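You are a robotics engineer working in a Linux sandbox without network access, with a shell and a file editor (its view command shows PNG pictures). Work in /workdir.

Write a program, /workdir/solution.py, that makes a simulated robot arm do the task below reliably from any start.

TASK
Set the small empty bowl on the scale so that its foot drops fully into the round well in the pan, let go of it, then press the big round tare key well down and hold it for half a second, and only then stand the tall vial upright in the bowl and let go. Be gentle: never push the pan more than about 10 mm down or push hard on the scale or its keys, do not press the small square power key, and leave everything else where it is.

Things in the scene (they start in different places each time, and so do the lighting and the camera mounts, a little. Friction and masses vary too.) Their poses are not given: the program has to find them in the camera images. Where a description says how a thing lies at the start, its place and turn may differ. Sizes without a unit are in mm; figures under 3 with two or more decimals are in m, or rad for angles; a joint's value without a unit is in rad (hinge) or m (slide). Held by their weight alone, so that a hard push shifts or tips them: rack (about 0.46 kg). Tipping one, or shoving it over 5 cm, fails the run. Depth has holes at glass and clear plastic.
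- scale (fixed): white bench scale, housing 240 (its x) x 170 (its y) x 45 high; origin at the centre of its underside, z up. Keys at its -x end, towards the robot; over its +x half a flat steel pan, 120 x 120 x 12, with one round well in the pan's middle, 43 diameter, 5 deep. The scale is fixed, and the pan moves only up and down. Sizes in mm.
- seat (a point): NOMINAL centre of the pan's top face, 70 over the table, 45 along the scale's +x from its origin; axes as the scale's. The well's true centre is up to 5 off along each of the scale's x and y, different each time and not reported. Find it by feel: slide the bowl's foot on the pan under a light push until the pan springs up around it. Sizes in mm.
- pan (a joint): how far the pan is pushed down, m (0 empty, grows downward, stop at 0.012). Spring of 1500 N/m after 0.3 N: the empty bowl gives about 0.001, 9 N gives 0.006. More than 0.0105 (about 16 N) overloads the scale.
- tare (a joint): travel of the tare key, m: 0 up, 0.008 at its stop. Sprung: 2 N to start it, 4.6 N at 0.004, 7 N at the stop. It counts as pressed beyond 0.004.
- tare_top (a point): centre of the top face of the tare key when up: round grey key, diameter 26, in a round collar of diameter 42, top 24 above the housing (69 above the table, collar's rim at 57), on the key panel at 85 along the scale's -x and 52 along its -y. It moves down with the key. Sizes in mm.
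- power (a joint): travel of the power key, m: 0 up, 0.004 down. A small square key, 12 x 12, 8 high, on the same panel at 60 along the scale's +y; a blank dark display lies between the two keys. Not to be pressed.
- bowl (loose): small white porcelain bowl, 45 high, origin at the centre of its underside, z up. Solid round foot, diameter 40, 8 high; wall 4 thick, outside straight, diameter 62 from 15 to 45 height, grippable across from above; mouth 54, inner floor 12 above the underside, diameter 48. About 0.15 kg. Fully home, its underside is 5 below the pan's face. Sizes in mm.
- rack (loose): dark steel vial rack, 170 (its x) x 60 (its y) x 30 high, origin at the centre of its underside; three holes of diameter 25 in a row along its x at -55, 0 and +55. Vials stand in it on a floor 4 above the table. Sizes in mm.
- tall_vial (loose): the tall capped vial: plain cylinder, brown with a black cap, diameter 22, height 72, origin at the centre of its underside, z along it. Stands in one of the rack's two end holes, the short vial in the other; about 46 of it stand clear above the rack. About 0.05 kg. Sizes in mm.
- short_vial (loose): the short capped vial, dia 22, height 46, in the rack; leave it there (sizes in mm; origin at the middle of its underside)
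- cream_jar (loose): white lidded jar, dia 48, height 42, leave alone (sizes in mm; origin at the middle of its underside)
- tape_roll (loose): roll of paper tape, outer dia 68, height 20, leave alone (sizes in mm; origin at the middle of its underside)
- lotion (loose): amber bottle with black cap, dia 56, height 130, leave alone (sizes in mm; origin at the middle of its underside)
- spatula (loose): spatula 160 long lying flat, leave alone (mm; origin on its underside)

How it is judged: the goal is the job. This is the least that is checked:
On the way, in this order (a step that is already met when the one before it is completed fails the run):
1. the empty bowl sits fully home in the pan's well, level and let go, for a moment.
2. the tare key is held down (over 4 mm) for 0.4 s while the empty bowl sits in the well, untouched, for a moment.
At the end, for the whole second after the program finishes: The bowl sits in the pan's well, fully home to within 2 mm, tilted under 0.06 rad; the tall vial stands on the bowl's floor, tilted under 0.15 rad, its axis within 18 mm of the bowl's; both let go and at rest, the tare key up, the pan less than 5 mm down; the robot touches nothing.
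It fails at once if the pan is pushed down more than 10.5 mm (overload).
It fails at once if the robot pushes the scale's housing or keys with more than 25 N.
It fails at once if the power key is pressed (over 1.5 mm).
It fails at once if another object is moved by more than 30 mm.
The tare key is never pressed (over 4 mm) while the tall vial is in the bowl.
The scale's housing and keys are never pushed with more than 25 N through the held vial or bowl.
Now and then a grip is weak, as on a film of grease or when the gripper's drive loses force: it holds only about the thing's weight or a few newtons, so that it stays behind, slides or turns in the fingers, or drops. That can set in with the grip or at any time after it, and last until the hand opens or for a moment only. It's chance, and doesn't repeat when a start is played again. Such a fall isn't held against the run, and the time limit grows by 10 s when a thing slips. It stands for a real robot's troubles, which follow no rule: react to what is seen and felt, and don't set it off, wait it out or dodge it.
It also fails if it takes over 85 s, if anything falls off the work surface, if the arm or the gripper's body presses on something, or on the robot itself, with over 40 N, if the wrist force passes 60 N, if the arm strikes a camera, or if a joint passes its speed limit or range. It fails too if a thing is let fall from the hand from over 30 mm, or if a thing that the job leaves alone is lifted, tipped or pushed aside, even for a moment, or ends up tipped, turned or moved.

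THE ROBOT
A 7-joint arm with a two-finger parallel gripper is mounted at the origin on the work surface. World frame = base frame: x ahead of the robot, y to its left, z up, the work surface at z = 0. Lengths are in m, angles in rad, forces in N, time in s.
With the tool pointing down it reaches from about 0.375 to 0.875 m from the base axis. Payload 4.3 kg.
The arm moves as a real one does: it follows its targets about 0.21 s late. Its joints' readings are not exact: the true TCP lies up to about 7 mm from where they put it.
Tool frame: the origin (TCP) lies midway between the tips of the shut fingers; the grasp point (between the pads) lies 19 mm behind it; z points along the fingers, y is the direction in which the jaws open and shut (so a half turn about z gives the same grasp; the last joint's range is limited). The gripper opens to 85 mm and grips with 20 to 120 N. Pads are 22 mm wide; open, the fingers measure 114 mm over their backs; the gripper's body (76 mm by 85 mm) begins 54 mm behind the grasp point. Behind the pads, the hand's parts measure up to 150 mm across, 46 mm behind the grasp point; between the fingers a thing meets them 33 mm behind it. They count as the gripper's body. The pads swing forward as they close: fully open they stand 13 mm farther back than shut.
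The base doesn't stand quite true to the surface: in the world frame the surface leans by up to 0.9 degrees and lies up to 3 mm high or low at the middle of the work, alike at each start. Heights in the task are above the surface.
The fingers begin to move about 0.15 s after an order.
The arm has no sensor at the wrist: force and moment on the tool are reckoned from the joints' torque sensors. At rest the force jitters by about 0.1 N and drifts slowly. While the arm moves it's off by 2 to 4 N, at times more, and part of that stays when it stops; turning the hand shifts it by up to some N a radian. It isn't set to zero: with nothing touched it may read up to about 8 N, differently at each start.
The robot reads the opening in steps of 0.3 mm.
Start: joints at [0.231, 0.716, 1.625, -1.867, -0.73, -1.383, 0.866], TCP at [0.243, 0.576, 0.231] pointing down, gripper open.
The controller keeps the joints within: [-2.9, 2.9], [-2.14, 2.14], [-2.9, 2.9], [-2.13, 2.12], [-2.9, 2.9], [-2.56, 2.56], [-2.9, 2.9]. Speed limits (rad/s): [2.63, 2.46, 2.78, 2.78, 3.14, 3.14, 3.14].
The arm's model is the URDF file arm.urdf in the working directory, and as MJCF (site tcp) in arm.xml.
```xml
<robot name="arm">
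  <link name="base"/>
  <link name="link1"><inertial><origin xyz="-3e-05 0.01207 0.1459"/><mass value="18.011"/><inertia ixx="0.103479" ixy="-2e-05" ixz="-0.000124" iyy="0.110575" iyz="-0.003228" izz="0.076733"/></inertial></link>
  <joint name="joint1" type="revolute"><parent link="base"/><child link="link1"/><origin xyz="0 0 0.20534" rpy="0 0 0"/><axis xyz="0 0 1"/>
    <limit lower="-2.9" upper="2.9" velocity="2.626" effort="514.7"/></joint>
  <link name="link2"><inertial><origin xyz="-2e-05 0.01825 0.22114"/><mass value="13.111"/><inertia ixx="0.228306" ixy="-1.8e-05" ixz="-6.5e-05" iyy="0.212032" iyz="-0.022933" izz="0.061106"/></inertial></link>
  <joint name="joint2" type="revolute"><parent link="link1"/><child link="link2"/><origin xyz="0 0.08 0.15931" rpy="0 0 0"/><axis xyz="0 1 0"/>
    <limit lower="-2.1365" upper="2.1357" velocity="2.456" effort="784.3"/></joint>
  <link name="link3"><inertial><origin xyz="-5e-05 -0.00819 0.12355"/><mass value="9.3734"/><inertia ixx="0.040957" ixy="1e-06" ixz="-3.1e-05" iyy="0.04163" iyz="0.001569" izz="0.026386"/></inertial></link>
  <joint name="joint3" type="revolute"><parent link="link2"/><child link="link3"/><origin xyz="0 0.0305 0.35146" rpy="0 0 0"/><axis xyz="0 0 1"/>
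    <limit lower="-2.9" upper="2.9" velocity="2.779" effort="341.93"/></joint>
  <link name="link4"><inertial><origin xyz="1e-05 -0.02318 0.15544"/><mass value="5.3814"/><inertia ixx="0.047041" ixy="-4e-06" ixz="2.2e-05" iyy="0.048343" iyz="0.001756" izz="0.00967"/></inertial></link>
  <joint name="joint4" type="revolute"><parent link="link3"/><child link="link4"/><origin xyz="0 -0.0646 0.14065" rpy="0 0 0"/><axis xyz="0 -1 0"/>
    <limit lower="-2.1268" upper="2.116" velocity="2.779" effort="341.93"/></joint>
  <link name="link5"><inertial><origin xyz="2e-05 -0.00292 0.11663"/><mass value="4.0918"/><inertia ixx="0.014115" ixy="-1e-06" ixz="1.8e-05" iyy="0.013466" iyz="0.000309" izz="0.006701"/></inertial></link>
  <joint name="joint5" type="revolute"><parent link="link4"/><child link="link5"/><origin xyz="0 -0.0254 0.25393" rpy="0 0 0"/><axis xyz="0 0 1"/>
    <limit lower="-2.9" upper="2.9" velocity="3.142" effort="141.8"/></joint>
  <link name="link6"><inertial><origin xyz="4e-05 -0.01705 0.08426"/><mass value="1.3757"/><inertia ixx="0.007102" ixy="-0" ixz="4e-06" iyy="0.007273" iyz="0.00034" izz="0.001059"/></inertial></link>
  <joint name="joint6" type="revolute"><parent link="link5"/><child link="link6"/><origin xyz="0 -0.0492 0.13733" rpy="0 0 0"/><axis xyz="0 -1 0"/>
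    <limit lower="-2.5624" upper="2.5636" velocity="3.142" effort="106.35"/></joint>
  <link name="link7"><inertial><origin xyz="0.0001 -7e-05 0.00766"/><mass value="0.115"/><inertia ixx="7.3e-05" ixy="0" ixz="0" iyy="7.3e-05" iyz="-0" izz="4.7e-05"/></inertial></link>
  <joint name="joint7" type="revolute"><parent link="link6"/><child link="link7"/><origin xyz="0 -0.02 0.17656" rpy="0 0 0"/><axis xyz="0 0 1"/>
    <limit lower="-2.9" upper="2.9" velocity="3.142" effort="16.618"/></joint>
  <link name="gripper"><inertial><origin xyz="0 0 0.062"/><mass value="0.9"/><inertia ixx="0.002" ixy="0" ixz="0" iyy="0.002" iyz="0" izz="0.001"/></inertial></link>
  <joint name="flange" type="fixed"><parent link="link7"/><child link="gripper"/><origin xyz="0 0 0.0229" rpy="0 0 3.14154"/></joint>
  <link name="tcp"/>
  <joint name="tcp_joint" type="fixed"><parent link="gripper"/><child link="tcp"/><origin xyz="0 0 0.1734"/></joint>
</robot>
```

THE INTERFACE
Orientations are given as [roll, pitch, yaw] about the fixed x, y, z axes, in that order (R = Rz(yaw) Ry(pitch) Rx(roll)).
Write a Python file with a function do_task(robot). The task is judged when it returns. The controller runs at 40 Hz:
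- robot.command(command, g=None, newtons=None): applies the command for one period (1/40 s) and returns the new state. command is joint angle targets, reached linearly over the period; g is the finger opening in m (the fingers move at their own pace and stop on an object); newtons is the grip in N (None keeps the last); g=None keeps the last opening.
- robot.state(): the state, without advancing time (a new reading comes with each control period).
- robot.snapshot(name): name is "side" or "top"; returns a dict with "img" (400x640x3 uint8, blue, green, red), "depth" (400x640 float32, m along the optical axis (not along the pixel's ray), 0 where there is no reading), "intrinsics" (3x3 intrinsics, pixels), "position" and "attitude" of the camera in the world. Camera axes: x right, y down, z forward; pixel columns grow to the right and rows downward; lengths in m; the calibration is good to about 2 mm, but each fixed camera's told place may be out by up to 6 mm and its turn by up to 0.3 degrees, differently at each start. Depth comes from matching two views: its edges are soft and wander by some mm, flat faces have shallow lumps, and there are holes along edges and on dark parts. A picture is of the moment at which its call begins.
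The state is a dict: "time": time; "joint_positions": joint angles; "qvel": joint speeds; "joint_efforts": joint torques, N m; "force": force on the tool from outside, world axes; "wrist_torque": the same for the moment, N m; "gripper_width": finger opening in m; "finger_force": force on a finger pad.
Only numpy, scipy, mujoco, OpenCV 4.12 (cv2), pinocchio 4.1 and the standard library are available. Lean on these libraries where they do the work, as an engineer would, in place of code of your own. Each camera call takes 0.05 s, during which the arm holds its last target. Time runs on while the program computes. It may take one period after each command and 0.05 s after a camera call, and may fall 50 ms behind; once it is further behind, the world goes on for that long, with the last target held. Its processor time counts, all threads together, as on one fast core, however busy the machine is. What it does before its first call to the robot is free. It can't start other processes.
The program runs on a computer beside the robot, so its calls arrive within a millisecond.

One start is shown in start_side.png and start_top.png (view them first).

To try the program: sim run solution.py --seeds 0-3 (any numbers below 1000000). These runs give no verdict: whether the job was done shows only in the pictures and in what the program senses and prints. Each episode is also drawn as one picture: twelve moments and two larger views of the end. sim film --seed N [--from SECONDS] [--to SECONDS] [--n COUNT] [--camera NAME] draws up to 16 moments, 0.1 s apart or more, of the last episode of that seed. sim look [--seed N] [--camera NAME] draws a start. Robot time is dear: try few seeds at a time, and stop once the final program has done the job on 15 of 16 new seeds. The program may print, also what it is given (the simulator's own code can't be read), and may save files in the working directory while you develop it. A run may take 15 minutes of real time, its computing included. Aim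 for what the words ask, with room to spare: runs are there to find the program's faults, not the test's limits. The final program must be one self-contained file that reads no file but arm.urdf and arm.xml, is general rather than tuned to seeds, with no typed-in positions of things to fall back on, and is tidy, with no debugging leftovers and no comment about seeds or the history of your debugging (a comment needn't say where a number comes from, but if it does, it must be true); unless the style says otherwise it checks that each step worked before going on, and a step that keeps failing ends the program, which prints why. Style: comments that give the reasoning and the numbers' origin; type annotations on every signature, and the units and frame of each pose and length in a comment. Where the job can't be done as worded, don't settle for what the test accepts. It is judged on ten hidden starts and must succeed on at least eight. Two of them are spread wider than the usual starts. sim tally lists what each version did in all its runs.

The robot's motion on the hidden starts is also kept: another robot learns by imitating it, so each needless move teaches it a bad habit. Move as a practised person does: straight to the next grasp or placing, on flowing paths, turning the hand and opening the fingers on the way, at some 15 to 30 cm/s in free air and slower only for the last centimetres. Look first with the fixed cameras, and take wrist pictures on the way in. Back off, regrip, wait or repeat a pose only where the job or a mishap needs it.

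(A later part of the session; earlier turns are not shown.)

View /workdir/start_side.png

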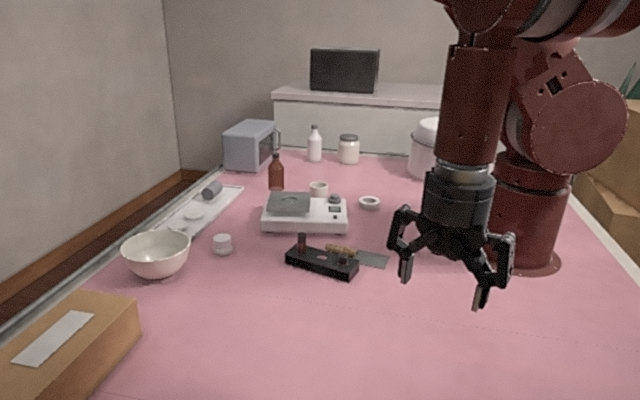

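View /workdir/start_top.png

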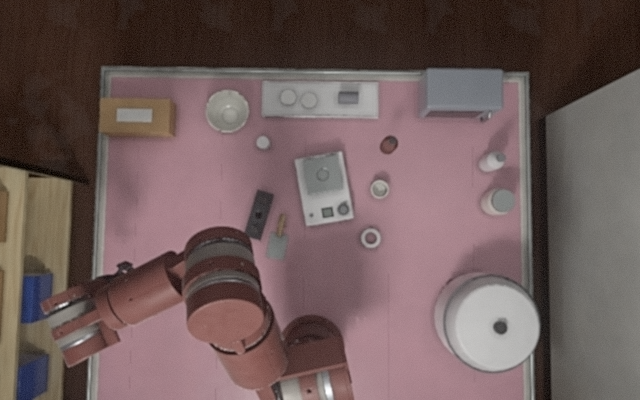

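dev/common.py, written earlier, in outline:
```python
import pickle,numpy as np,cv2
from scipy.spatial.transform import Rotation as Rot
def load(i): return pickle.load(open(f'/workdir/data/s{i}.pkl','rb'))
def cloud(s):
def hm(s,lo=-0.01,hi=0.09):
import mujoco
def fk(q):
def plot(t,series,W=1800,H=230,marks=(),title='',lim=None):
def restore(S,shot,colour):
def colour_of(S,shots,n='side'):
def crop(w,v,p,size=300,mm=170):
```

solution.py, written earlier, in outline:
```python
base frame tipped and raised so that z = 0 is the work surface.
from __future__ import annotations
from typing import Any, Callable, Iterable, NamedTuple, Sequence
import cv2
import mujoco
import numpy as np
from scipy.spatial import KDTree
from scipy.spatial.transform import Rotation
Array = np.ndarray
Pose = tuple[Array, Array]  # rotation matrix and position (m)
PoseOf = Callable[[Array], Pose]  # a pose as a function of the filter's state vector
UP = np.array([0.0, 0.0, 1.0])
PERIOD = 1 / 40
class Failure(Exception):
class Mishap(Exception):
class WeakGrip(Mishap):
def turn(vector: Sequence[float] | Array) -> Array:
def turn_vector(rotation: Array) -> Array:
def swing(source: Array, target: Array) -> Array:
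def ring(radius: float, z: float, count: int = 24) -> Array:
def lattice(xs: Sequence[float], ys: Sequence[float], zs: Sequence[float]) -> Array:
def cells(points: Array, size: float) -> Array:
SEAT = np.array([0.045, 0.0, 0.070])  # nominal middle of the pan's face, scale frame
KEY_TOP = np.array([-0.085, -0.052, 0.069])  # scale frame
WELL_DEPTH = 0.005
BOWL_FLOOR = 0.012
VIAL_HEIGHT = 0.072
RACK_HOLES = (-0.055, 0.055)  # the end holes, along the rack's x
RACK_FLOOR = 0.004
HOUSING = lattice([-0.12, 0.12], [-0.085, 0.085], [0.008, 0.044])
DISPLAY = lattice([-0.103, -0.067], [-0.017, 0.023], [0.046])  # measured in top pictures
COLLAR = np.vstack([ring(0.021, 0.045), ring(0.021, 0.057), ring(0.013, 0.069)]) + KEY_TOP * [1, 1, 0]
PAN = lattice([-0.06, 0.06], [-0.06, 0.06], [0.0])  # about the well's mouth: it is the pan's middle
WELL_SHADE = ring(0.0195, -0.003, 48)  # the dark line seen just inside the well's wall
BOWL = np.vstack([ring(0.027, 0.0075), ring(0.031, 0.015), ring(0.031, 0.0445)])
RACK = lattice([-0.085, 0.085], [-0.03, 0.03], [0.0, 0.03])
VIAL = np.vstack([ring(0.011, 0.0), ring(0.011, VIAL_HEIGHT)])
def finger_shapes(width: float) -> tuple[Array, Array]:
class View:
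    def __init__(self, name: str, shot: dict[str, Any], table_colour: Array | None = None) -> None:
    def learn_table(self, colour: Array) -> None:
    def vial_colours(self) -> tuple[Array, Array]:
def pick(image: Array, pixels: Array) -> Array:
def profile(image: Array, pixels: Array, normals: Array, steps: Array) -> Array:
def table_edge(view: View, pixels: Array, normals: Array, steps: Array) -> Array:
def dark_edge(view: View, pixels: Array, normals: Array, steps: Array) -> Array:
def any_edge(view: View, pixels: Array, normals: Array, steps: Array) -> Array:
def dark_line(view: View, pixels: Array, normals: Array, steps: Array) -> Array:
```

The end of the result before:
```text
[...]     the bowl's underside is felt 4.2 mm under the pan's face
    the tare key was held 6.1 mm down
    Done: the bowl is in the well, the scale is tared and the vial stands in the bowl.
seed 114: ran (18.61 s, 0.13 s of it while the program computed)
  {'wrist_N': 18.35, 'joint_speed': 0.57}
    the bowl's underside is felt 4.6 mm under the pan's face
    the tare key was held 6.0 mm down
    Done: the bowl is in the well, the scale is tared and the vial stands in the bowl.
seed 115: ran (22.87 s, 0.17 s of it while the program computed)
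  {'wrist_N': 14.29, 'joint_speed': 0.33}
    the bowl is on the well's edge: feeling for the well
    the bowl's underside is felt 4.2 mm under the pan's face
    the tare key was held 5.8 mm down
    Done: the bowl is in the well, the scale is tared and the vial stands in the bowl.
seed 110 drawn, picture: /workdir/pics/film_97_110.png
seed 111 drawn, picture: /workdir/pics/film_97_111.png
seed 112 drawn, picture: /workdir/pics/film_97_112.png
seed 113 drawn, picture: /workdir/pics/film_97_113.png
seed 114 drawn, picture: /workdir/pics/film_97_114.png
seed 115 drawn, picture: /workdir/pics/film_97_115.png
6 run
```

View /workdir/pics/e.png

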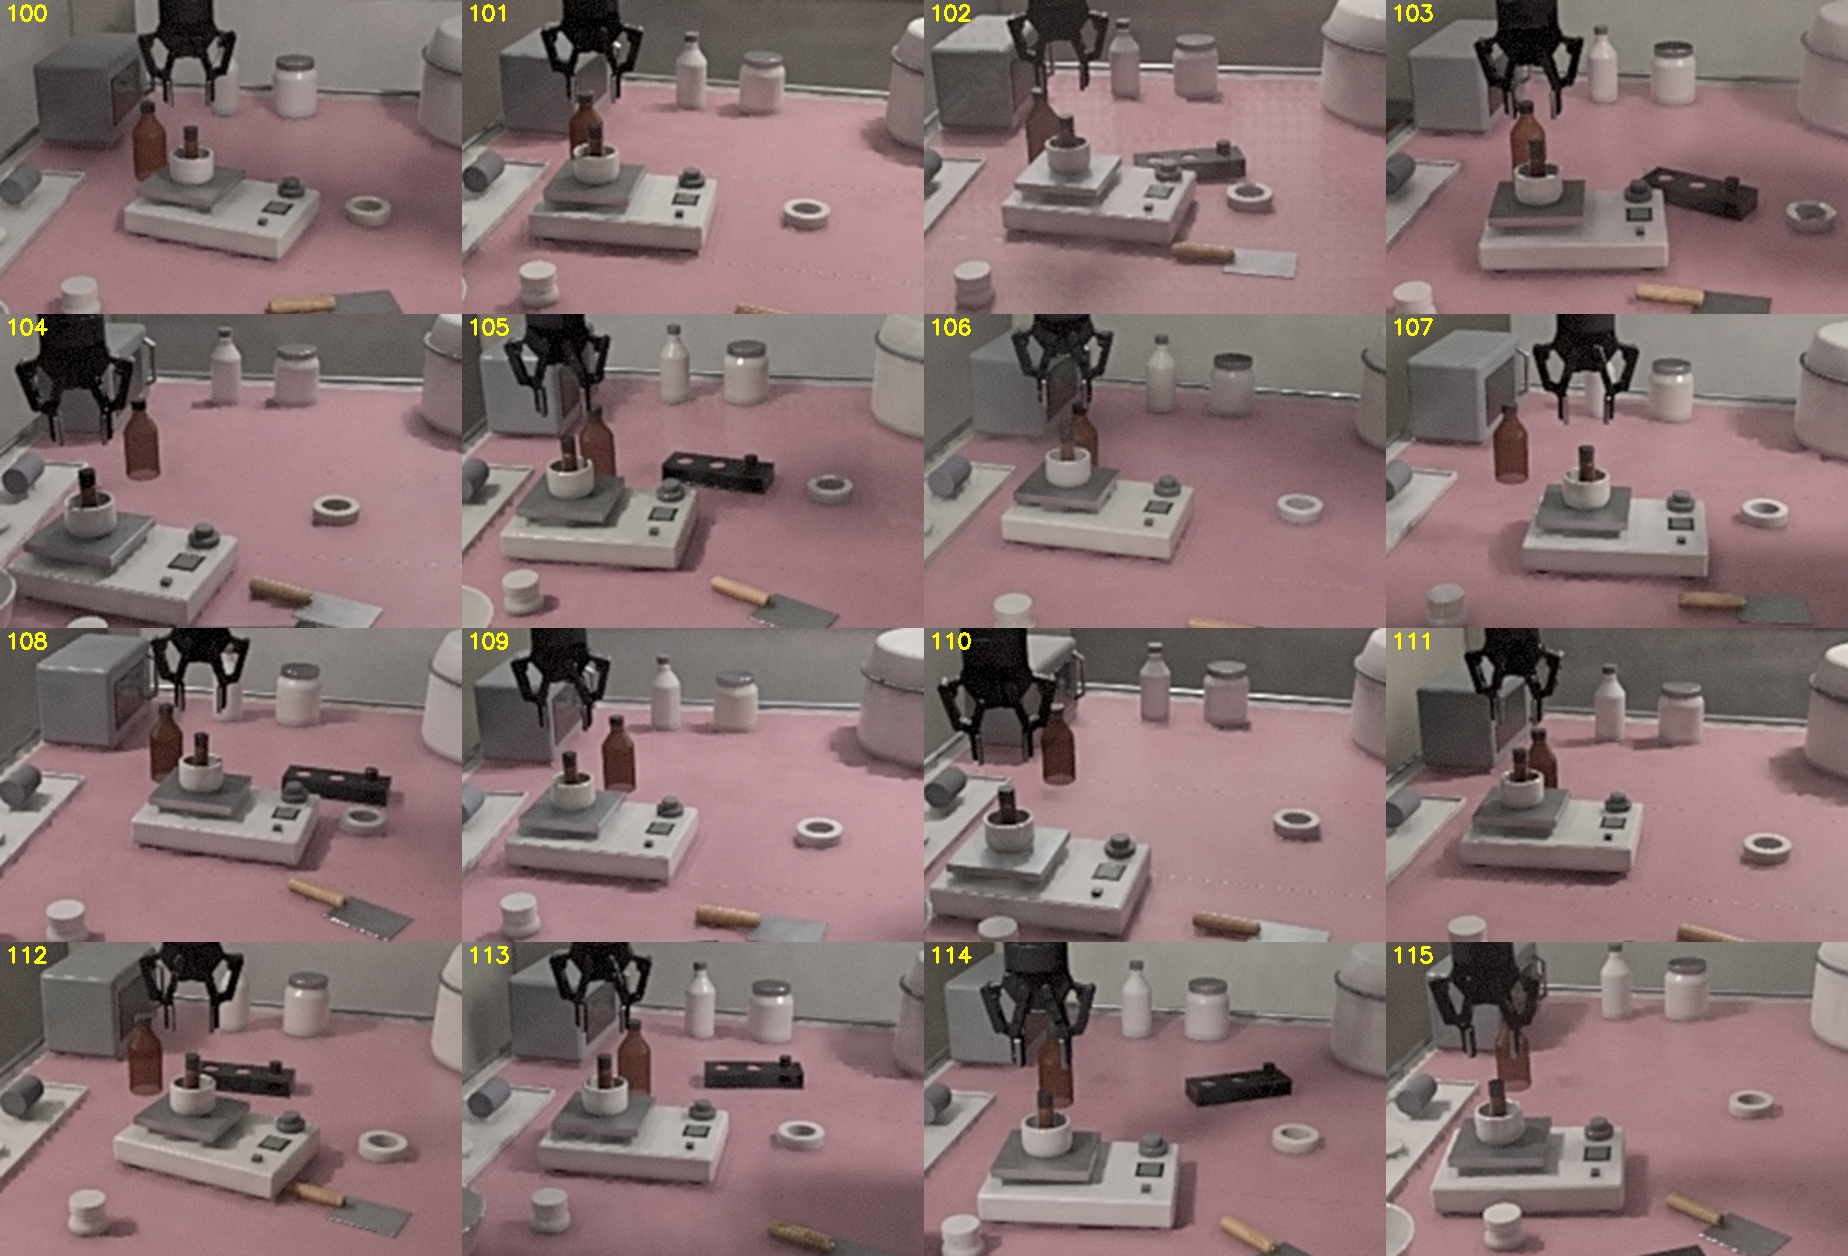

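```bash
cd /workdir && sim film --seed 112 --from 4 --to 10 --n 12 --camera side; sim tally
```

```text
picture: /workdir/pics/part_0_112.png
version 1, dev/grab.py: 12 runs, on seeds 0-11; peak wrist force 0 N, highest fall 0 mm, largest shift of a thing to be left alone 0 mm
version 2, dev/explore.py: 2 runs, on seeds 0-1; peak wrist force 36 N, highest fall 2 mm, largest shift of a thing to be left alone 5 mm
version 3, dev/rec.py: 4 runs, on seeds 0-3; peak wrist force 32 N, highest fall 0 mm, largest shift of a thing to be left alone 7 mm
version 4, dev/rec.py: 4 runs, on seeds 4-7; peak wrist force 90 N, highest fall 1179 mm, largest shift of a thing to be left alone 7 mm
version 5, dev/drop.py: 6 runs, on seeds 7-12; peak wrist force 40 N, highest fall 94 mm, largest shift of a thing to be left alone 7 mm
version 6, dev/grab.py: 36 runs, on seeds 12-47; peak wrist force 0 N, highest fall 0 mm, largest shift of a thing to be left alone 0 mm
version 7, dev/off.py: 6 runs, on seeds 13-16,21-22; peak wrist force 31 N, highest fall 0 mm, largest shift of a thing to be left alone 4 mm
version 8, dev/drop2.py: 4 runs, on seeds 17-20; peak wrist force 24 N, highest fall 64 mm, largest shift of a thing to be left alone 4 mm
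version 9, dev/off2.py: 3 runs, on seeds 23-25; peak wrist force 19 N, highest fall 0 mm, largest shift of a thing to be left alone 0 mm
version 10, dev/drop3.py: 4 runs, on seeds 26-29; peak wrist force 18 N, highest fall 68 mm, largest shift of a thing to be left alone 4 mm
version 11, solution.py as it stands: 16 runs, on seeds 100-115; peak wrist force 25 N, highest fall 0 mm, largest shift of a thing to be left alone 4 mm
```

View /workdir/pics/part_0_112.png

```bash
cd /workdir && cat > dev/c14.py <<'E'
import sys; sys.path.insert(0,'/workdir')
from common import *
import solution as S
np.set_printoptions(precision=1,suppress=True,linewidth=200,floatmode='fixed')
ims=[]
for i in sys.argv[1:]:
    log,shots,ev=run(i); col=colour_of(S,shots); side=[s for s in shots[2:] if s[0]=='side']
    T=np.array([l[2]['time'] for l in log]); W=np.array([l[2]['gripper_width'] for l in log]); P=np.array([fk(l[2]['joint_positions'])[1] for l in log])*1000; F=np.array([l[2]['force'] for l in log])
    cl=[t for t,n in ev if n=='close_on' and abs(W[np.searchsorted(T,t)]-.046)<.003][0]
    o=[]
    for s in (side[1],side[-1]):
        w,v=restore(S,(*s[:3],side[1][3]),col); w.loosen('rack',[.005,.005,0,0,0,.05]); a=w.align(v,'rack',[S.Part(S.RACK,S.dark_edge,above=.003)],4,.3); r,p=w.pose('rack',w.x); o.append(np.r_[p[:2]*1000,np.arctan2(r[1,0],r[0,0])*55,a])
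    k=np.searchsorted(T,cl); m=slice(k-8,k+50); k1=k+np.argmax(W[k:]<.024); up=np.arange(k1,k1+60); up=up[(P[up,2]-P[k1,2]<26)&(np.maximum.accumulate(P[up,2])-P[k1,2]<26)]
    d=P[up,:2]-P[k1,:2]; print(i,'rack moved',(o[1]-o[0])[:3],'share',o[0][3].round(2),o[1][3].round(2),'stray',d.min(0),d.max(0),'at',P[k1,:2])
    ims.append(np.vstack([plot(T[m],list((P[m]-P[k1]).T)+[W[m]*100],W=460,H=170,lim=(-5,12),title=i),plot(T[m],list((F[m]-F[k-8]).T),W=460,H=130,lim=(-8,10))]))
ims+=[ims[0]*0]*(-len(ims)%4)
cv2.imwrite('pics/d.png',np.vstack([np.hstack(ims[i:i+4]) for i in range(0,len(ims),4)]))
E
python dev/c14.py 13 14 15 16 17 18 19 20 21 22 26 27 28 29
```

View /workdir/pics/d.png

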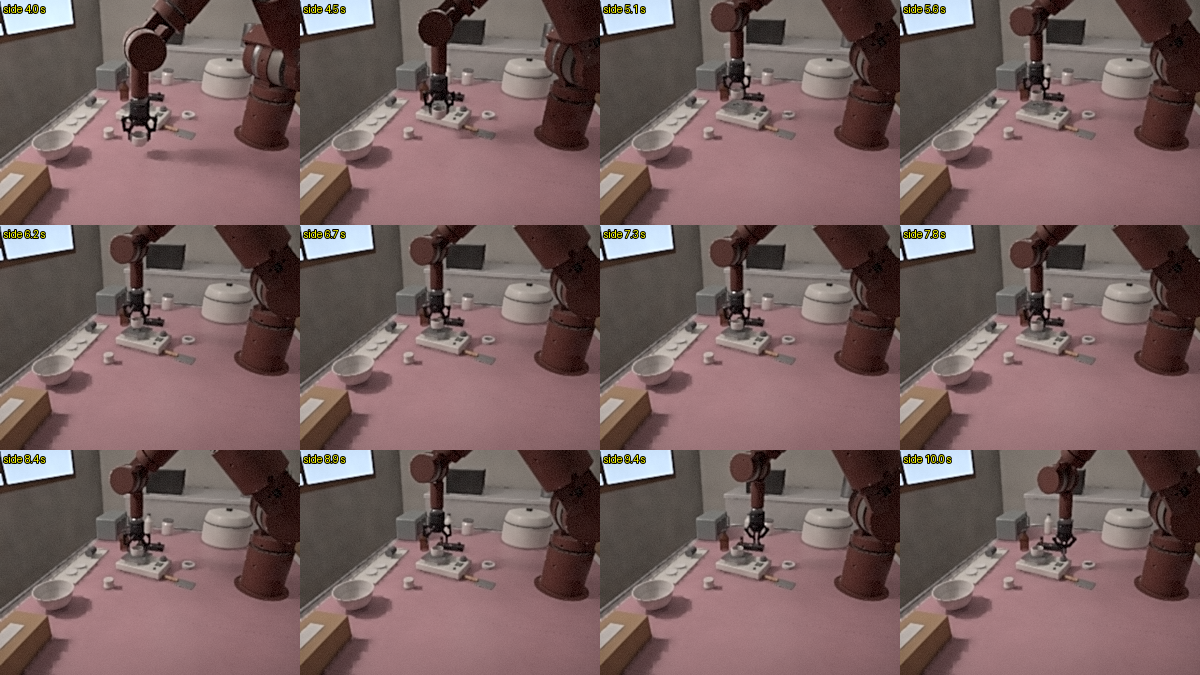

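```text
13 rack moved [-2.7  1.3  0.6] share 0.53 0.93 stray [-4.0 -0.2] [0.0 2.2] at [ 423.8 -409.1]
14 rack moved [-2.9  0.3  0.2] share 0.92 0.96 stray [-4.0 -0.4] [0.0 1.5] at [ 647.5 -217.3]
15 rack moved [-2.2  1.5  2.2] share 0.49 0.92 stray [-2.1 -0.4] [0.3 0.6] at [ 436.4 -247.0]
16 rack moved [-1.5 -0.6 -1.5] share 0.66 0.94 stray [-3.8 -0.5] [0.0 1.8] at [ 407.9 -348.8]
17 rack moved [-1.8  1.4  0.1] share 0.88 0.93 stray [-3.8 -0.3] [0.0 2.0] at [ 426.8 -373.9]
18 rack moved [-3.6  0.2  1.1] share 0.45 0.96 stray [-3.4 -0.1] [0.1 1.6] at [ 572.2 -239.9]
19 rack moved [ 0.8 -1.2 -1.1] share 0.6 0.92 stray [-1.4 -2.0] [0.2 0.0] at [ 338.3 -270.4]
20 rack moved [-2.5 -0.4 -0.3] share 0.88 0.93 stray [-3.5 -2.6] [0.1 0.1] at [508.1 312.6]
21 rack moved [-1.7  0.6 -0.3] share 0.86 0.93 stray [-5.5 -0.2] [0.3 1.1] at [372.3 219.8]
22 rack moved [ 0.5  1.8 -0.1] share 0.69 0.92 stray [-0.7 -5.0] [2.7 0.8] at [ 590.0 -304.8]
26 rack moved [-1.0 -1.8 -0.4] share 0.52 0.65 stray [-2.3 -0.1] [0.1 2.0] at [ 608.1 -269.9]
27 rack moved [-0.2 -0.8  0.0] share 0.85 0.96 stray [-0.7 -1.1] [0.8 0.1] at [ 386.0 -280.2]
28 rack moved [-2.2  0.1 -0.6] share 0.87 0.96 stray [-3.6 -0.2] [0.2 2.1] at [ 407.8 -331.9]
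29 rack moved [-4.3  2.2  0.7] share 0.57 0.93 stray [-3.4 -0.6] [0.0 1.8] at [ 498.5 -337.4]
```

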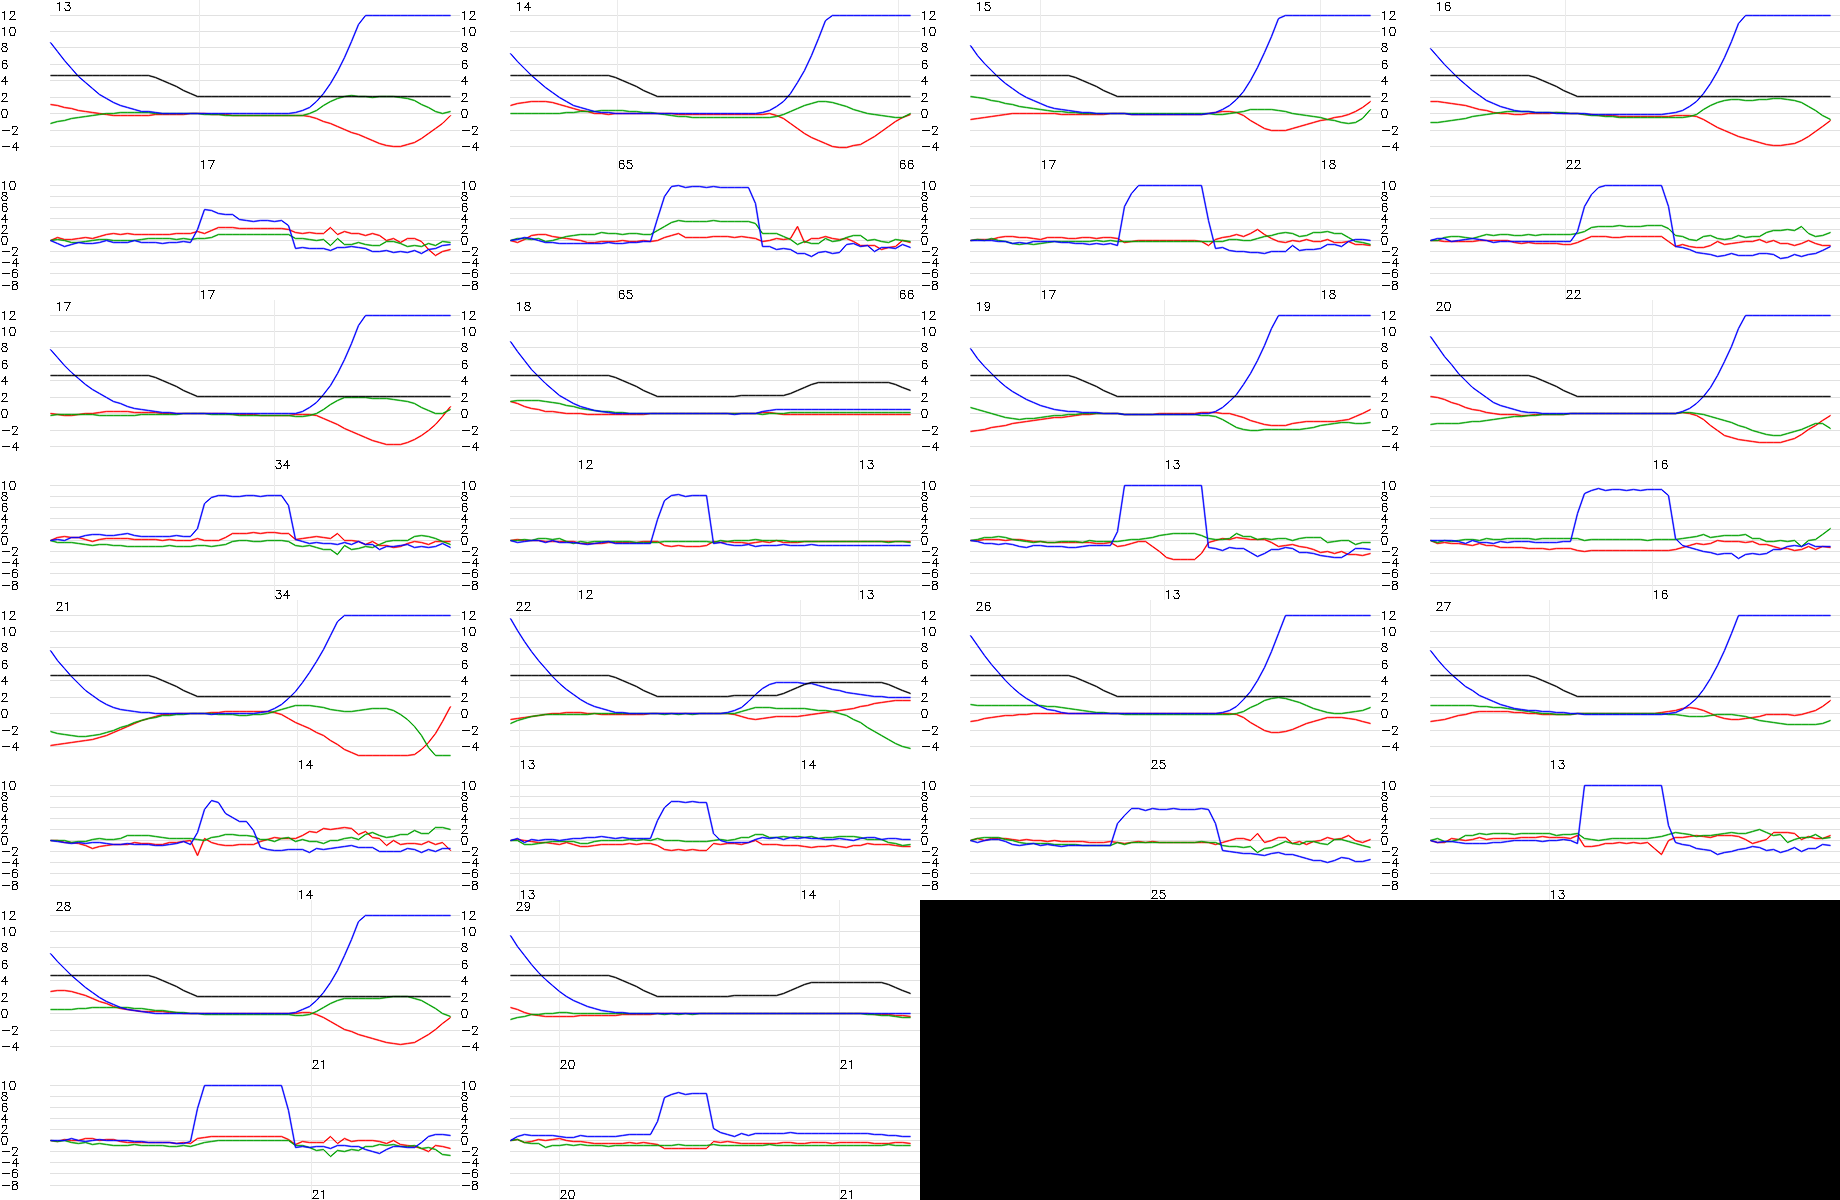

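```bash
cd /workdir && cat > dev/c15.py <<'E'
import sys; sys.path.insert(0,'/workdir')
from common import *
from scipy.optimize import least_squares
np.set_printoptions(precision=3,suppress=True,linewidth=200)
def segs(ids):
    o=[]
    for i in ids:
        log,shots,ev=run(i); T=np.array([l[2]['time'] for l in log]); W=np.array([l[2]['gripper_width'] for l in log]); C=np.array([l[0] for l in log]); Q=np.array([l[2]['joint_positions'] for l in log]); F=np.array([l[2]['force'] for l in log])
        cl=[t for t,n in ev if n=='close_on' and abs(W[np.searchsorted(T,t)]-.046)<.003][0]; k=np.searchsorted(T,cl)
        t=np.arange(cl-1.5,cl+1.3,.025); f=lambda A:np.array([np.interp(t,T,a) for a in A.T]).T
        o.append((t,f(C),f(Q),np.linalg.norm(f(F)-F[k],axis=1)<5))
    return o
if __name__=='__main__':
    ims=[]
    for t,C,Q,free in segs([13,14,15,19,20,27]):
        Cl=np.array([np.interp(t-.21,t,c) for c in C.T]).T; m=t>t[0]+1.0
        ims.append(np.vstack([plot(t[m],list(((Q-Cl)[m]*1000).T),W=600,H=260,lim=(-12,12),title='err r g b k m y c = j1..7'),plot(t[m],list(((Cl-Cl[70])[m]*1000).T),W=600,H=260,lim=(-60,60))]))
    cv2.imwrite('pics/d.png',np.vstack([np.hstack(ims[:3]),np.hstack(ims[3:])]))
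E
python dev/c15.py
```

View /workdir/pics/d.png

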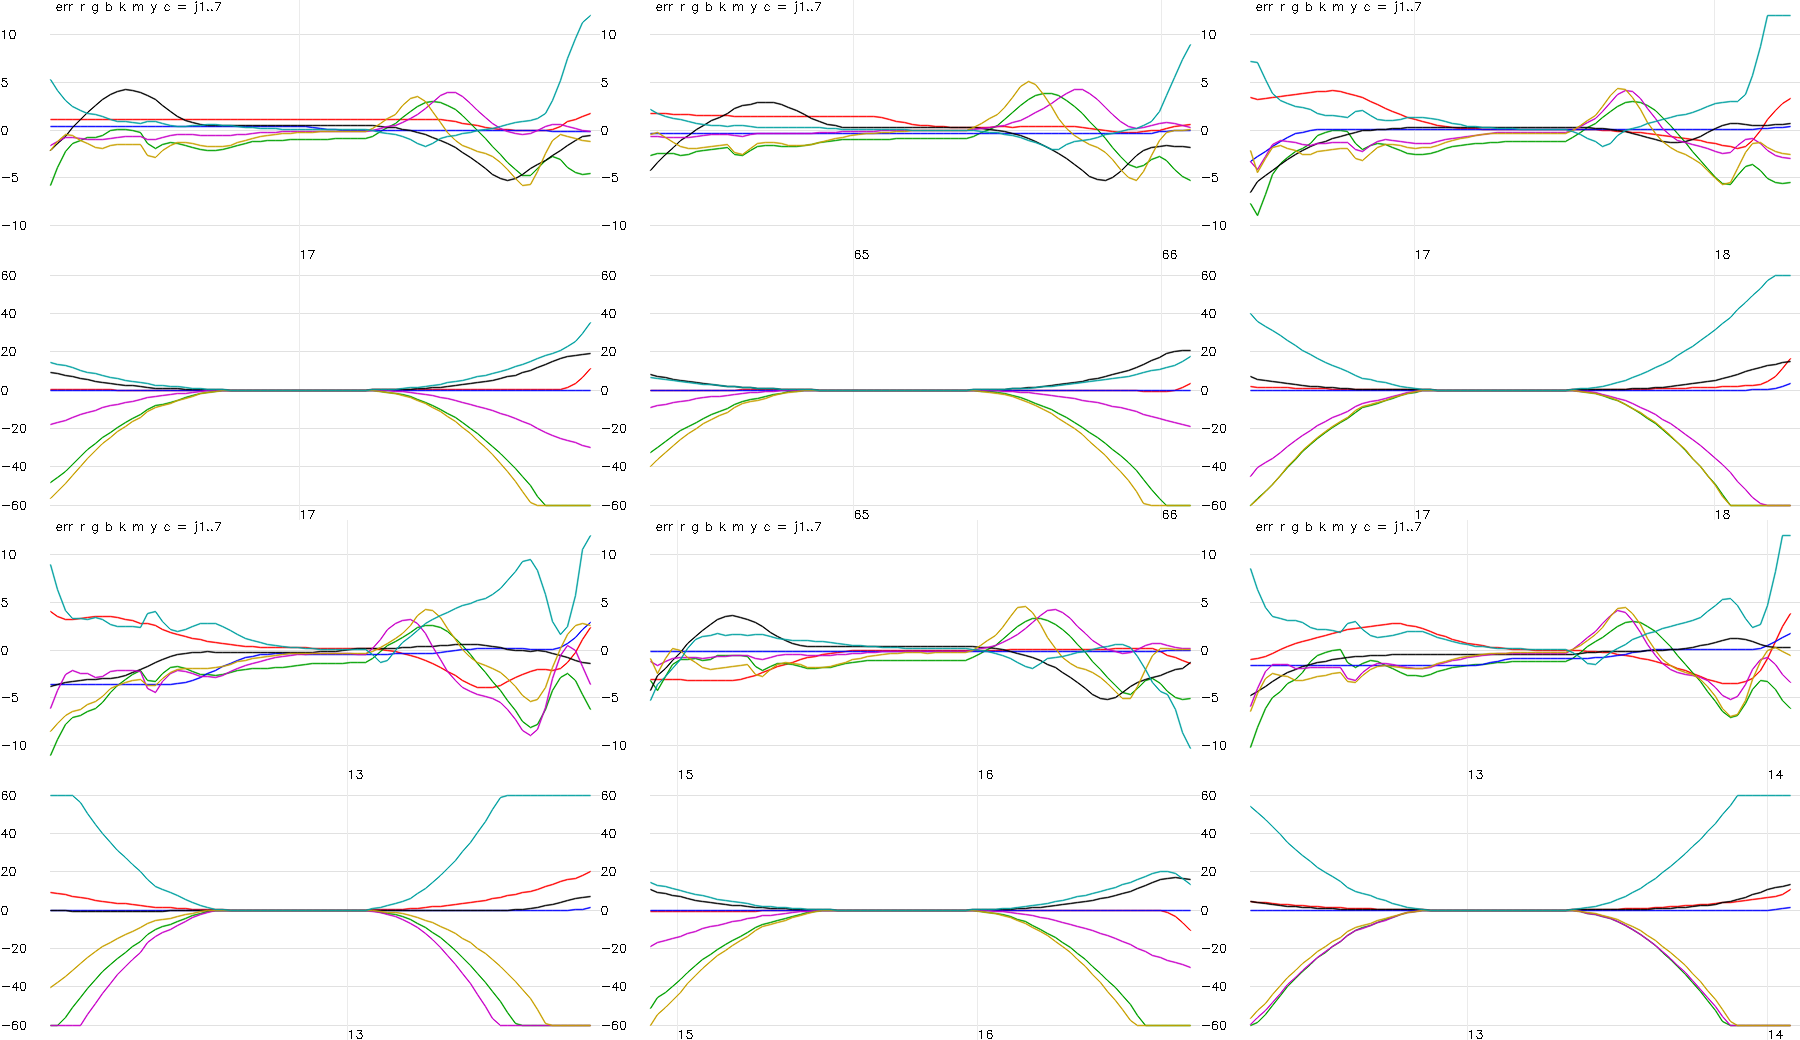

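```bash
cd /workdir && cat > dev/c16.py <<'E'
import sys; sys.path.insert(0,'/workdir')
from c15 import *
from scipy import signal
S=segs([13,14,15,16,17,19,20,26,27,28]); C=np.array([s[1] for s in S]); Q=np.array([s[2] for s in S]); FR=np.array([s[3] for s in S])
N=5; dt=.025/N; tt=np.arange(C.shape[1]*N)/N
def sim(c,q0,free,p):
    d,tau,D,T,b,kv=p  # c: runs x ticks
    cc=np.array([np.interp(tt-d/.025,np.arange(c.shape[1]),x) for x in c]); a=dt/(tau+dt)
    for _ in range(2): cc=signal.lfilter([a],[1,a-1],cc-cc[:,:1],axis=1)+cc[:,:1]
    v=np.gradient(cc,dt,axis=1)
    q=cc[:,24*N].copy(); I=np.sign(v[:,24*N])*D/2; o=np.zeros_like(cc); o[:,:24*N]=cc[:,:24*N]
    for k in range(24*N,cc.shape[1]):
        u=cc[:,k]-q+I+kv*v[:,k]; q=q+np.sign(u)*np.maximum(abs(u)-D/2,0)*dt/(b+dt); I=I+(cc[:,k]-q)/T*dt*free[:,k//N]; o[:,k]=q
    return o[:,::N]
PAR={}
if __name__=='__main__':
  for j in range(7):
    r=least_squares(lambda p:(sim(C[...,j]*1000,0,FR,p)-Q[...,j]*1000)[:,44:100].ravel(),[.08,.05,7,.2,.03,.01],bounds=([0,.005,0,.03,0,0],[.25,.15,20,3,.3,.3]),x_scale=[.01,.01,1,.05,.01,.01],diff_step=1e-2,loss='soft_l1')
    print(j+1,r.x,'rms %.2f'%np.sqrt(np.mean(r.fun**2))); PAR[j]=r.x
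  pickle.dump(PAR,open('data/par.pkl','wb'))
E
python dev/c16.py
```

```text
Traceback (most recent call last):
  File "/workdir/dev/c16.py", line 4, in <module>
    S=segs([13,14,15,16,17,19,20,26,27,28]); C=np.array([s[1] for s in S]); Q=np.array([s[2] for s in S]); FR=np.array([s[3] for s in S])
                                               ~~~~~~~~^^^^^^^^^^^^^^^^^^^
ValueError: setting an array element with a sequence. The requested array has an inhomogeneous shape after 1 dimensions. The detected shape was (10,) + inhomogeneous part.
```

```bash
cd /workdir && sed -i 's/t=np.arange(cl-1.5,cl+1.3,.025)/t=cl-1.5+np.arange(112)*.025/' dev/c15.py && python dev/c16.py
```

```text
1 [0.12  0.044 7.221 0.364 0.123 0.141] rms 0.62
2 [0.107 0.049 7.658 0.343 0.049 0.069] rms 0.86
3 [ 0.229  0.122 15.665  0.059  0.116  0.   ] rms 0.62
4 [0.194 0.065 2.809 0.254 0.042 0.064] rms 0.96
5 [ 0.064  0.072 10.49   0.112  0.044  0.057] rms 0.23
6 [ 0.096  0.056 10.996  0.111  0.035  0.064] rms 0.45
7 [0.036 0.084 3.754 0.191 0.005 0.007] rms 0.12
```

```bash
cd /workdir && cat > dev/c17.py <<'E'
from c16 import *
ims=[]
for j in range(7):
    f=lambda p:(sim(C[...,j]*1000,0,FR,[.1,.055,*p])-Q[...,j]*1000)[:,44:100].ravel()
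    r=min((least_squares(f,[D,T,.03,.03],bounds=([0,.03,0,0],[20,3,.3,.3]),x_scale=[1,.05,.01,.01],diff_step=1e-2,loss='soft_l1') for D,T in((5,.15),(9,.3))),key=lambda r:r.cost)
    print(j+1,r.x,'rms %.2f'%np.sqrt(np.mean(r.fun**2))); PAR[j]=[.1,.055,*r.x]
    if j in (0,1,3,4,5):
        o=sim(C[...,j]*1000,0,FR,PAR[j]); t=np.arange(112)*.025
        ims.append(np.hstack([plot(t[36:],[(x-np.interp(t-.21,t,C[k,:,j]*1000))[36:] for x in(Q[k,:,j]*1000,o[k])],W=450,H=200,lim=(-9,9),title='j%d'%(j+1)) for k in (0,1,2,5)]))
pickle.dump(PAR,open('data/par.pkl','wb')); cv2.imwrite('pics/d.png',np.vstack(ims))
E
python dev/c17.py
```

View /workdir/pics/d.png

```text
1 [7.486 0.356 0.16  0.176] rms 0.62
2 [6.775 0.453 0.037 0.054] rms 0.84
3 [5.    0.147 0.051 0.083] rms 0.78
4 [6.381 0.245 0.018 0.049] rms 1.15
5 [10.525  0.109  0.039  0.07 ] rms 0.26
6 [10.904  0.105  0.037  0.067] rms 0.45
7 [4.122 0.109 0.02  0.05 ] rms 0.28
```

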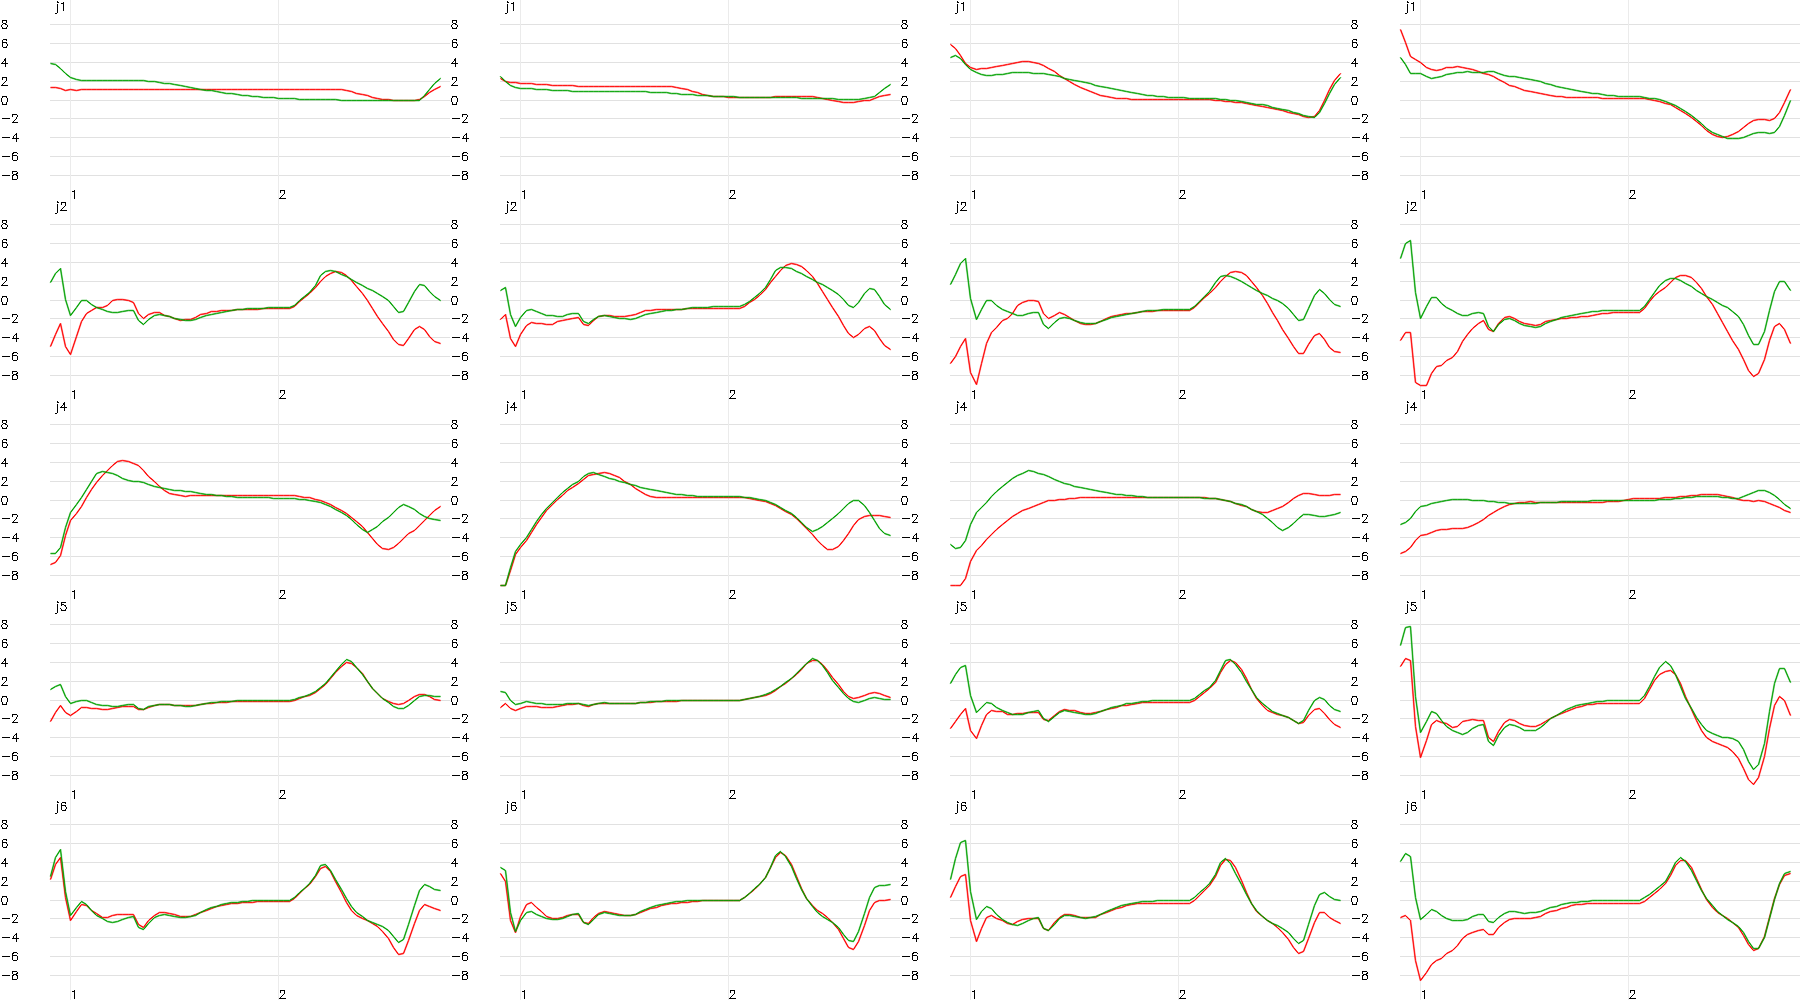

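```bash
cd /workdir && cat > dev/pull.py <<'E'
# development only: pull-out stray in free air for several kinds of lead
import sys; sys.path.insert(0,'/workdir')
import numpy as np, solution as S
np.set_printoptions(precision=1,suppress=True,linewidth=200,floatmode='fixed')
B=np.array([6.6,5.1,0,9,7,6.9,0])/1000
def do_task(robot):
    job=S.Job(robot); arm=job.arm; ob=job.obstacles()
    for r in (.44,.53,.66):
        c=[r*np.array([np.cos(a),np.sin(a),0]) for a in np.linspace(-.75,.75,31)]
        p=max(c,key=lambda p:np.linalg.norm(ob[:,:2]-p[:2],axis=1).min())+.047*S.UP; R=S.hand_down(0.0)
        print('r',r,'free',np.linalg.norm(ob[:,:2]-p[:2],axis=1).min().round(3))
        for k,(al,T,acc) in enumerate(((0,.1,.22),(1,.15,.22),(1,.25,.22),(1.4,.15,.22),(0,.1,.1),(1,.2,.1))):
            arm.travel([lambda x,R=Rr:(R,p) for Rr in (R,S.hand_down(np.pi))],ob,rise=0,fall=.04,opening=.03); arm.arrive(.003); arm.hold(.4)
            p0=arm.actual(); e=p0*[1,1,0]/np.hypot(*p0[:2]); tr=[]; z=v=0
            while z<.05:
                v+=(acc if z<.028 else .9)*.025; z+=v*.025; s0=arm.sense.copy(); arm.go(p+z*S.UP)
                arm.lead=arm.lead*np.exp(-.025/T)+al*B/2*(arm.sense-s0); tr.append(arm.actual()-p0)
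            while v>0:
                v-=.9*.025; z+=v*.025; arm.go(p+z*S.UP); arm.lead*=np.exp(-.025/T); tr.append(arm.actual()-p0)
            arm.lead=np.zeros(7); tr=np.array(tr)*1000; tr=tr[tr[:,2]<26]; a=tr@e; b=tr@np.cross(S.UP,e)
            print(al,T,acc,'radial',np.array([a.min(),a.max()]),'tang',np.array([b.min(),b.max()]),'prof',np.interp([1,4,8,14,20,25],np.maximum.accumulate(tr[:,2]),a))
E
sim run dev/pull.py --seeds 30
```

```text
seed 30: ran (52.39 s, 0.14 s of it while the program computed)
  peaks (forces smoothed over 0.04 s; joint_speed as a share of its limit): {'wrist_N': 1.21, 'joint_speed': 0.41}
  printed:
    r 0.44 free 0.096
    0 0.1 0.22 radial [-1.3 -0.0] tang [-2.4 -0.0] prof [-0.4 -0.7 -1.2 -1.3 -1.2 -1.3]
    1 0.15 0.22 radial [-2.9 -0.0] tang [-1.8 -0.0] prof [-1.1 -2.7 -2.8 -2.5 -2.5 -2.7]
    1 0.25 0.22 radial [-3.4 -0.0] tang [-1.5 -0.0] prof [-1.2 -3.1 -3.4 -3.0 -3.0 -3.0]
    1.4 0.15 0.22 radial [-3.6 -0.0] tang [-1.3 -0.0] prof [-1.5 -3.4 -3.5 -3.1 -2.8 -2.3]
    0 0.1 0.1 radial [-0.8  0.4] tang [-1.9 -0.0] prof [ 0.3  0.1 -0.1  0.2 -0.1 -0.7]
    1 0.2 0.1 radial [-1.9 -0.0] tang [-1.2 -0.0] prof [-0.4 -1.8 -1.7 -1.6 -1.8 -1.5]
    r 0.53 free 0.104
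    0 0.1 0.22 radial [-4.3  0.0] tang [-0.3  0.7] prof [-0.5 -2.1 -3.1 -3.6 -4.1 -4.3]
    1 0.15 0.22 radial [-2.6 -0.0] tang [-0.5  0.3] prof [-0.8 -2.2 -2.6 -2.1 -1.4 -1.0]
    1 0.25 0.22 radial [-2.2  0.3] tang [-0.6  0.0] prof [-0.9 -2.2 -1.9 -0.8  0.1  0.3]
    1.4 0.15 0.22 radial [-1.9 -0.0] tang [-0.5  0.0] prof [-0.8 -1.9 -1.4 -0.5 -0.1 -0.2]
    0 0.1 0.1 radial [-3.6 -0.0] tang [-1.2 -0.0] prof [-0.7 -2.0 -2.2 -2.7 -3.6 -3.4]
    1 0.2 0.1 radial [-1.7  0.1] tang [-0.4  1.2] prof [-1.1 -1.7 -1.2 -0.2  0.1 -0.2]
    r 0.66 free 0.115
    0 0.1 0.22 radial [-4.4 -0.1] tang [-0.1  1.0] prof [-1.0 -2.5 -3.6 -4.3 -4.3 -4.0]
    1 0.15 0.22 radial [-2.6 -0.0] tang [-1.0  0.2] prof [-0.9 -2.3 -2.6 -1.9 -1.1 -0.8]
    1 0.25 0.22 radial [-2.2  0.4] tang [-0.3  0.3] prof [-0.9 -2.1 -1.8 -0.7  0.1  0.4]
    1.4 0.15 0.22 radial [-1.8 -0.0] tang [-0.3  0.3] prof [-0.9 -1.8 -1.3 -0.4 -0.1 -0.1]
    0 0.1 0.1 radial [-3.3 -0.0] tang [0.1 1.2] prof [-0.8 -2.2 -2.6 -3.1 -3.1 -2.5]
    1 0.2 0.1 radial [-1.8  0.1] tang [-1.8  0.1] prof [-1.2 -1.8 -1.0 -0.1  0.1 -0.1]
seed 30 drawn, picture: /workdir/pics/film_98_30.png
1 run
```

```bash
cd /workdir && python - <<'E'
s=open('dev/pull.py').read()
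s=s.replace("((0,.1,.22),(1,.15,.22),(1,.25,.22),(1.4,.15,.22),(0,.1,.1),(1,.2,.1))","[(np.array(a),T,acc) for a,T,acc in (([0,0,0,1,0,0,0],.2,.22),([0,0,0,1.4,0,0,0],.15,.22),([1,0,0,1.2,1,0,0],.2,.22),([1,0,0,1.2,1,1,0],.2,.22),([1,1,0,1.2,1,0,0],.2,.22),([1,0,0,1,1,0,0],.2,.13))]").replace("(.44,.53,.66)","(.43,.49,.62)")
open('dev/pull.py','w').write(s)
E
sim run dev/pull.py --seeds 31
```

```text
seed 31: ran (49.2 s, 0.15 s of it while the program computed)
  peaks (forces smoothed over 0.04 s; joint_speed as a share of its limit): {'wrist_N': 1.37, 'joint_speed': 0.58}
  printed:
    r 0.43 free 0.126
    [0 0 0 1 0 0 0] 0.2 0.22 radial [-4.1 -0.0] tang [-3.0 -0.0] prof [-1.9 -3.2 -4.0 -4.0 -3.8 -3.7]
    [0.0 0.0 0.0 1.4 0.0 0.0 0.0] 0.15 0.22 radial [-4.9 -0.0] tang [-3.1 -0.0] prof [-2.8 -4.2 -4.9 -4.8 -4.2 -3.6]
    [1.0 0.0 0.0 1.2 1.0 0.0 0.0] 0.2 0.22 radial [-4.9 -0.0] tang [-3.4 -0.0] prof [-2.8 -4.2 -4.9 -4.8 -4.4 -4.1]
    [1.0 0.0 0.0 1.2 1.0 1.0 0.0] 0.2 0.22 radial [-6.2 -0.0] tang [-2.4 -0.0] prof [-4.1 -6.0 -6.1 -5.4 -5.0 -4.7]
    [1.0 1.0 0.0 1.2 1.0 0.0 0.0] 0.2 0.22 radial [-4.2 -0.0] tang [-2.9 -0.0] prof [-1.7 -2.8 -3.9 -4.2 -4.1 -3.9]
    [1 0 0 1 1 0 0] 0.2 0.13 radial [-3.6 -0.0] tang [-3.1 -0.0] prof [-2.5 -3.2 -3.6 -3.3 -3.2 -3.2]
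    r 0.49 free 0.11
    [0 0 0 1 0 0 0] 0.2 0.22 radial [-1.9  0.2] tang [-0.8  0.1] prof [ 0.1 -0.9 -1.7 -1.8 -1.3 -0.9]
    [0.0 0.0 0.0 1.4 0.0 0.0 0.0] 0.15 0.22 radial [-1.5  0.2] tang [-0.7  0.0] prof [-0.1 -1.1 -1.5 -0.8 -0.0  0.2]
    [1.0 0.0 0.0 1.2 1.0 0.0 0.0] 0.2 0.22 radial [-1.5  0.5] tang [-1.4 -0.0] prof [ 0.0 -1.0 -1.5 -0.7  0.2  0.5]
    [1.0 0.0 0.0 1.2 1.0 1.0 0.0] 0.2 0.22 radial [-2.9 -0.0] tang [-1.1 -0.0] prof [-1.8 -2.8 -2.6 -1.4 -0.5 -0.1]
    [1.0 1.0 0.0 1.2 1.0 0.0 0.0] 0.2 0.22 radial [-0.5  0.8] tang [-1.1  0.0] prof [ 0.6  0.4 -0.5 -0.2  0.6  0.8]
    [1 0 0 1 1 0 0] 0.2 0.13 radial [-1.5  0.1] tang [-1.3 -0.0] prof [-0.0 -1.0 -1.4 -0.8 -0.0  0.1]
    r 0.62 free 0.135
    [0 0 0 1 0 0 0] 0.2 0.22 radial [-2.1  0.0] tang [-0.0  0.9] prof [-0.4 -1.7 -2.1 -1.3 -0.3  0.0]
    [0.0 0.0 0.0 1.4 0.0 0.0 0.0] 0.15 0.22 radial [-1.3  0.1] tang [-0.1  1.0] prof [-0.4 -1.2 -1.3 -0.6 -0.1  0.1]
    [1.0 0.0 0.0 1.2 1.0 0.0 0.0] 0.2 0.22 radial [-1.1  0.5] tang [-0.5 -0.0] prof [-0.4 -1.0 -1.0 -0.3  0.4  0.5]
    [1.0 0.0 0.0 1.2 1.0 1.0 0.0] 0.2 0.22 radial [-2.8 -0.0] tang [-0.1  0.4] prof [-2.4 -2.7 -2.0 -0.9 -0.2 -0.0]
    [1.0 1.0 0.0 1.2 1.0 0.0 0.0] 0.2 0.22 radial [-0.1  1.0] tang [-0.3  0.1] prof [ 0.4  0.2 -0.1  0.4  0.9  0.9]
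    [1 0 0 1 1 0 0] 0.2 0.13 radial [-1.6  0.4] tang [-0.7 -0.0] prof [-0.6 -1.6 -1.3 -0.2  0.4  0.3]
seed 31 drawn, picture: /workdir/pics/film_99_31.png
1 run
```

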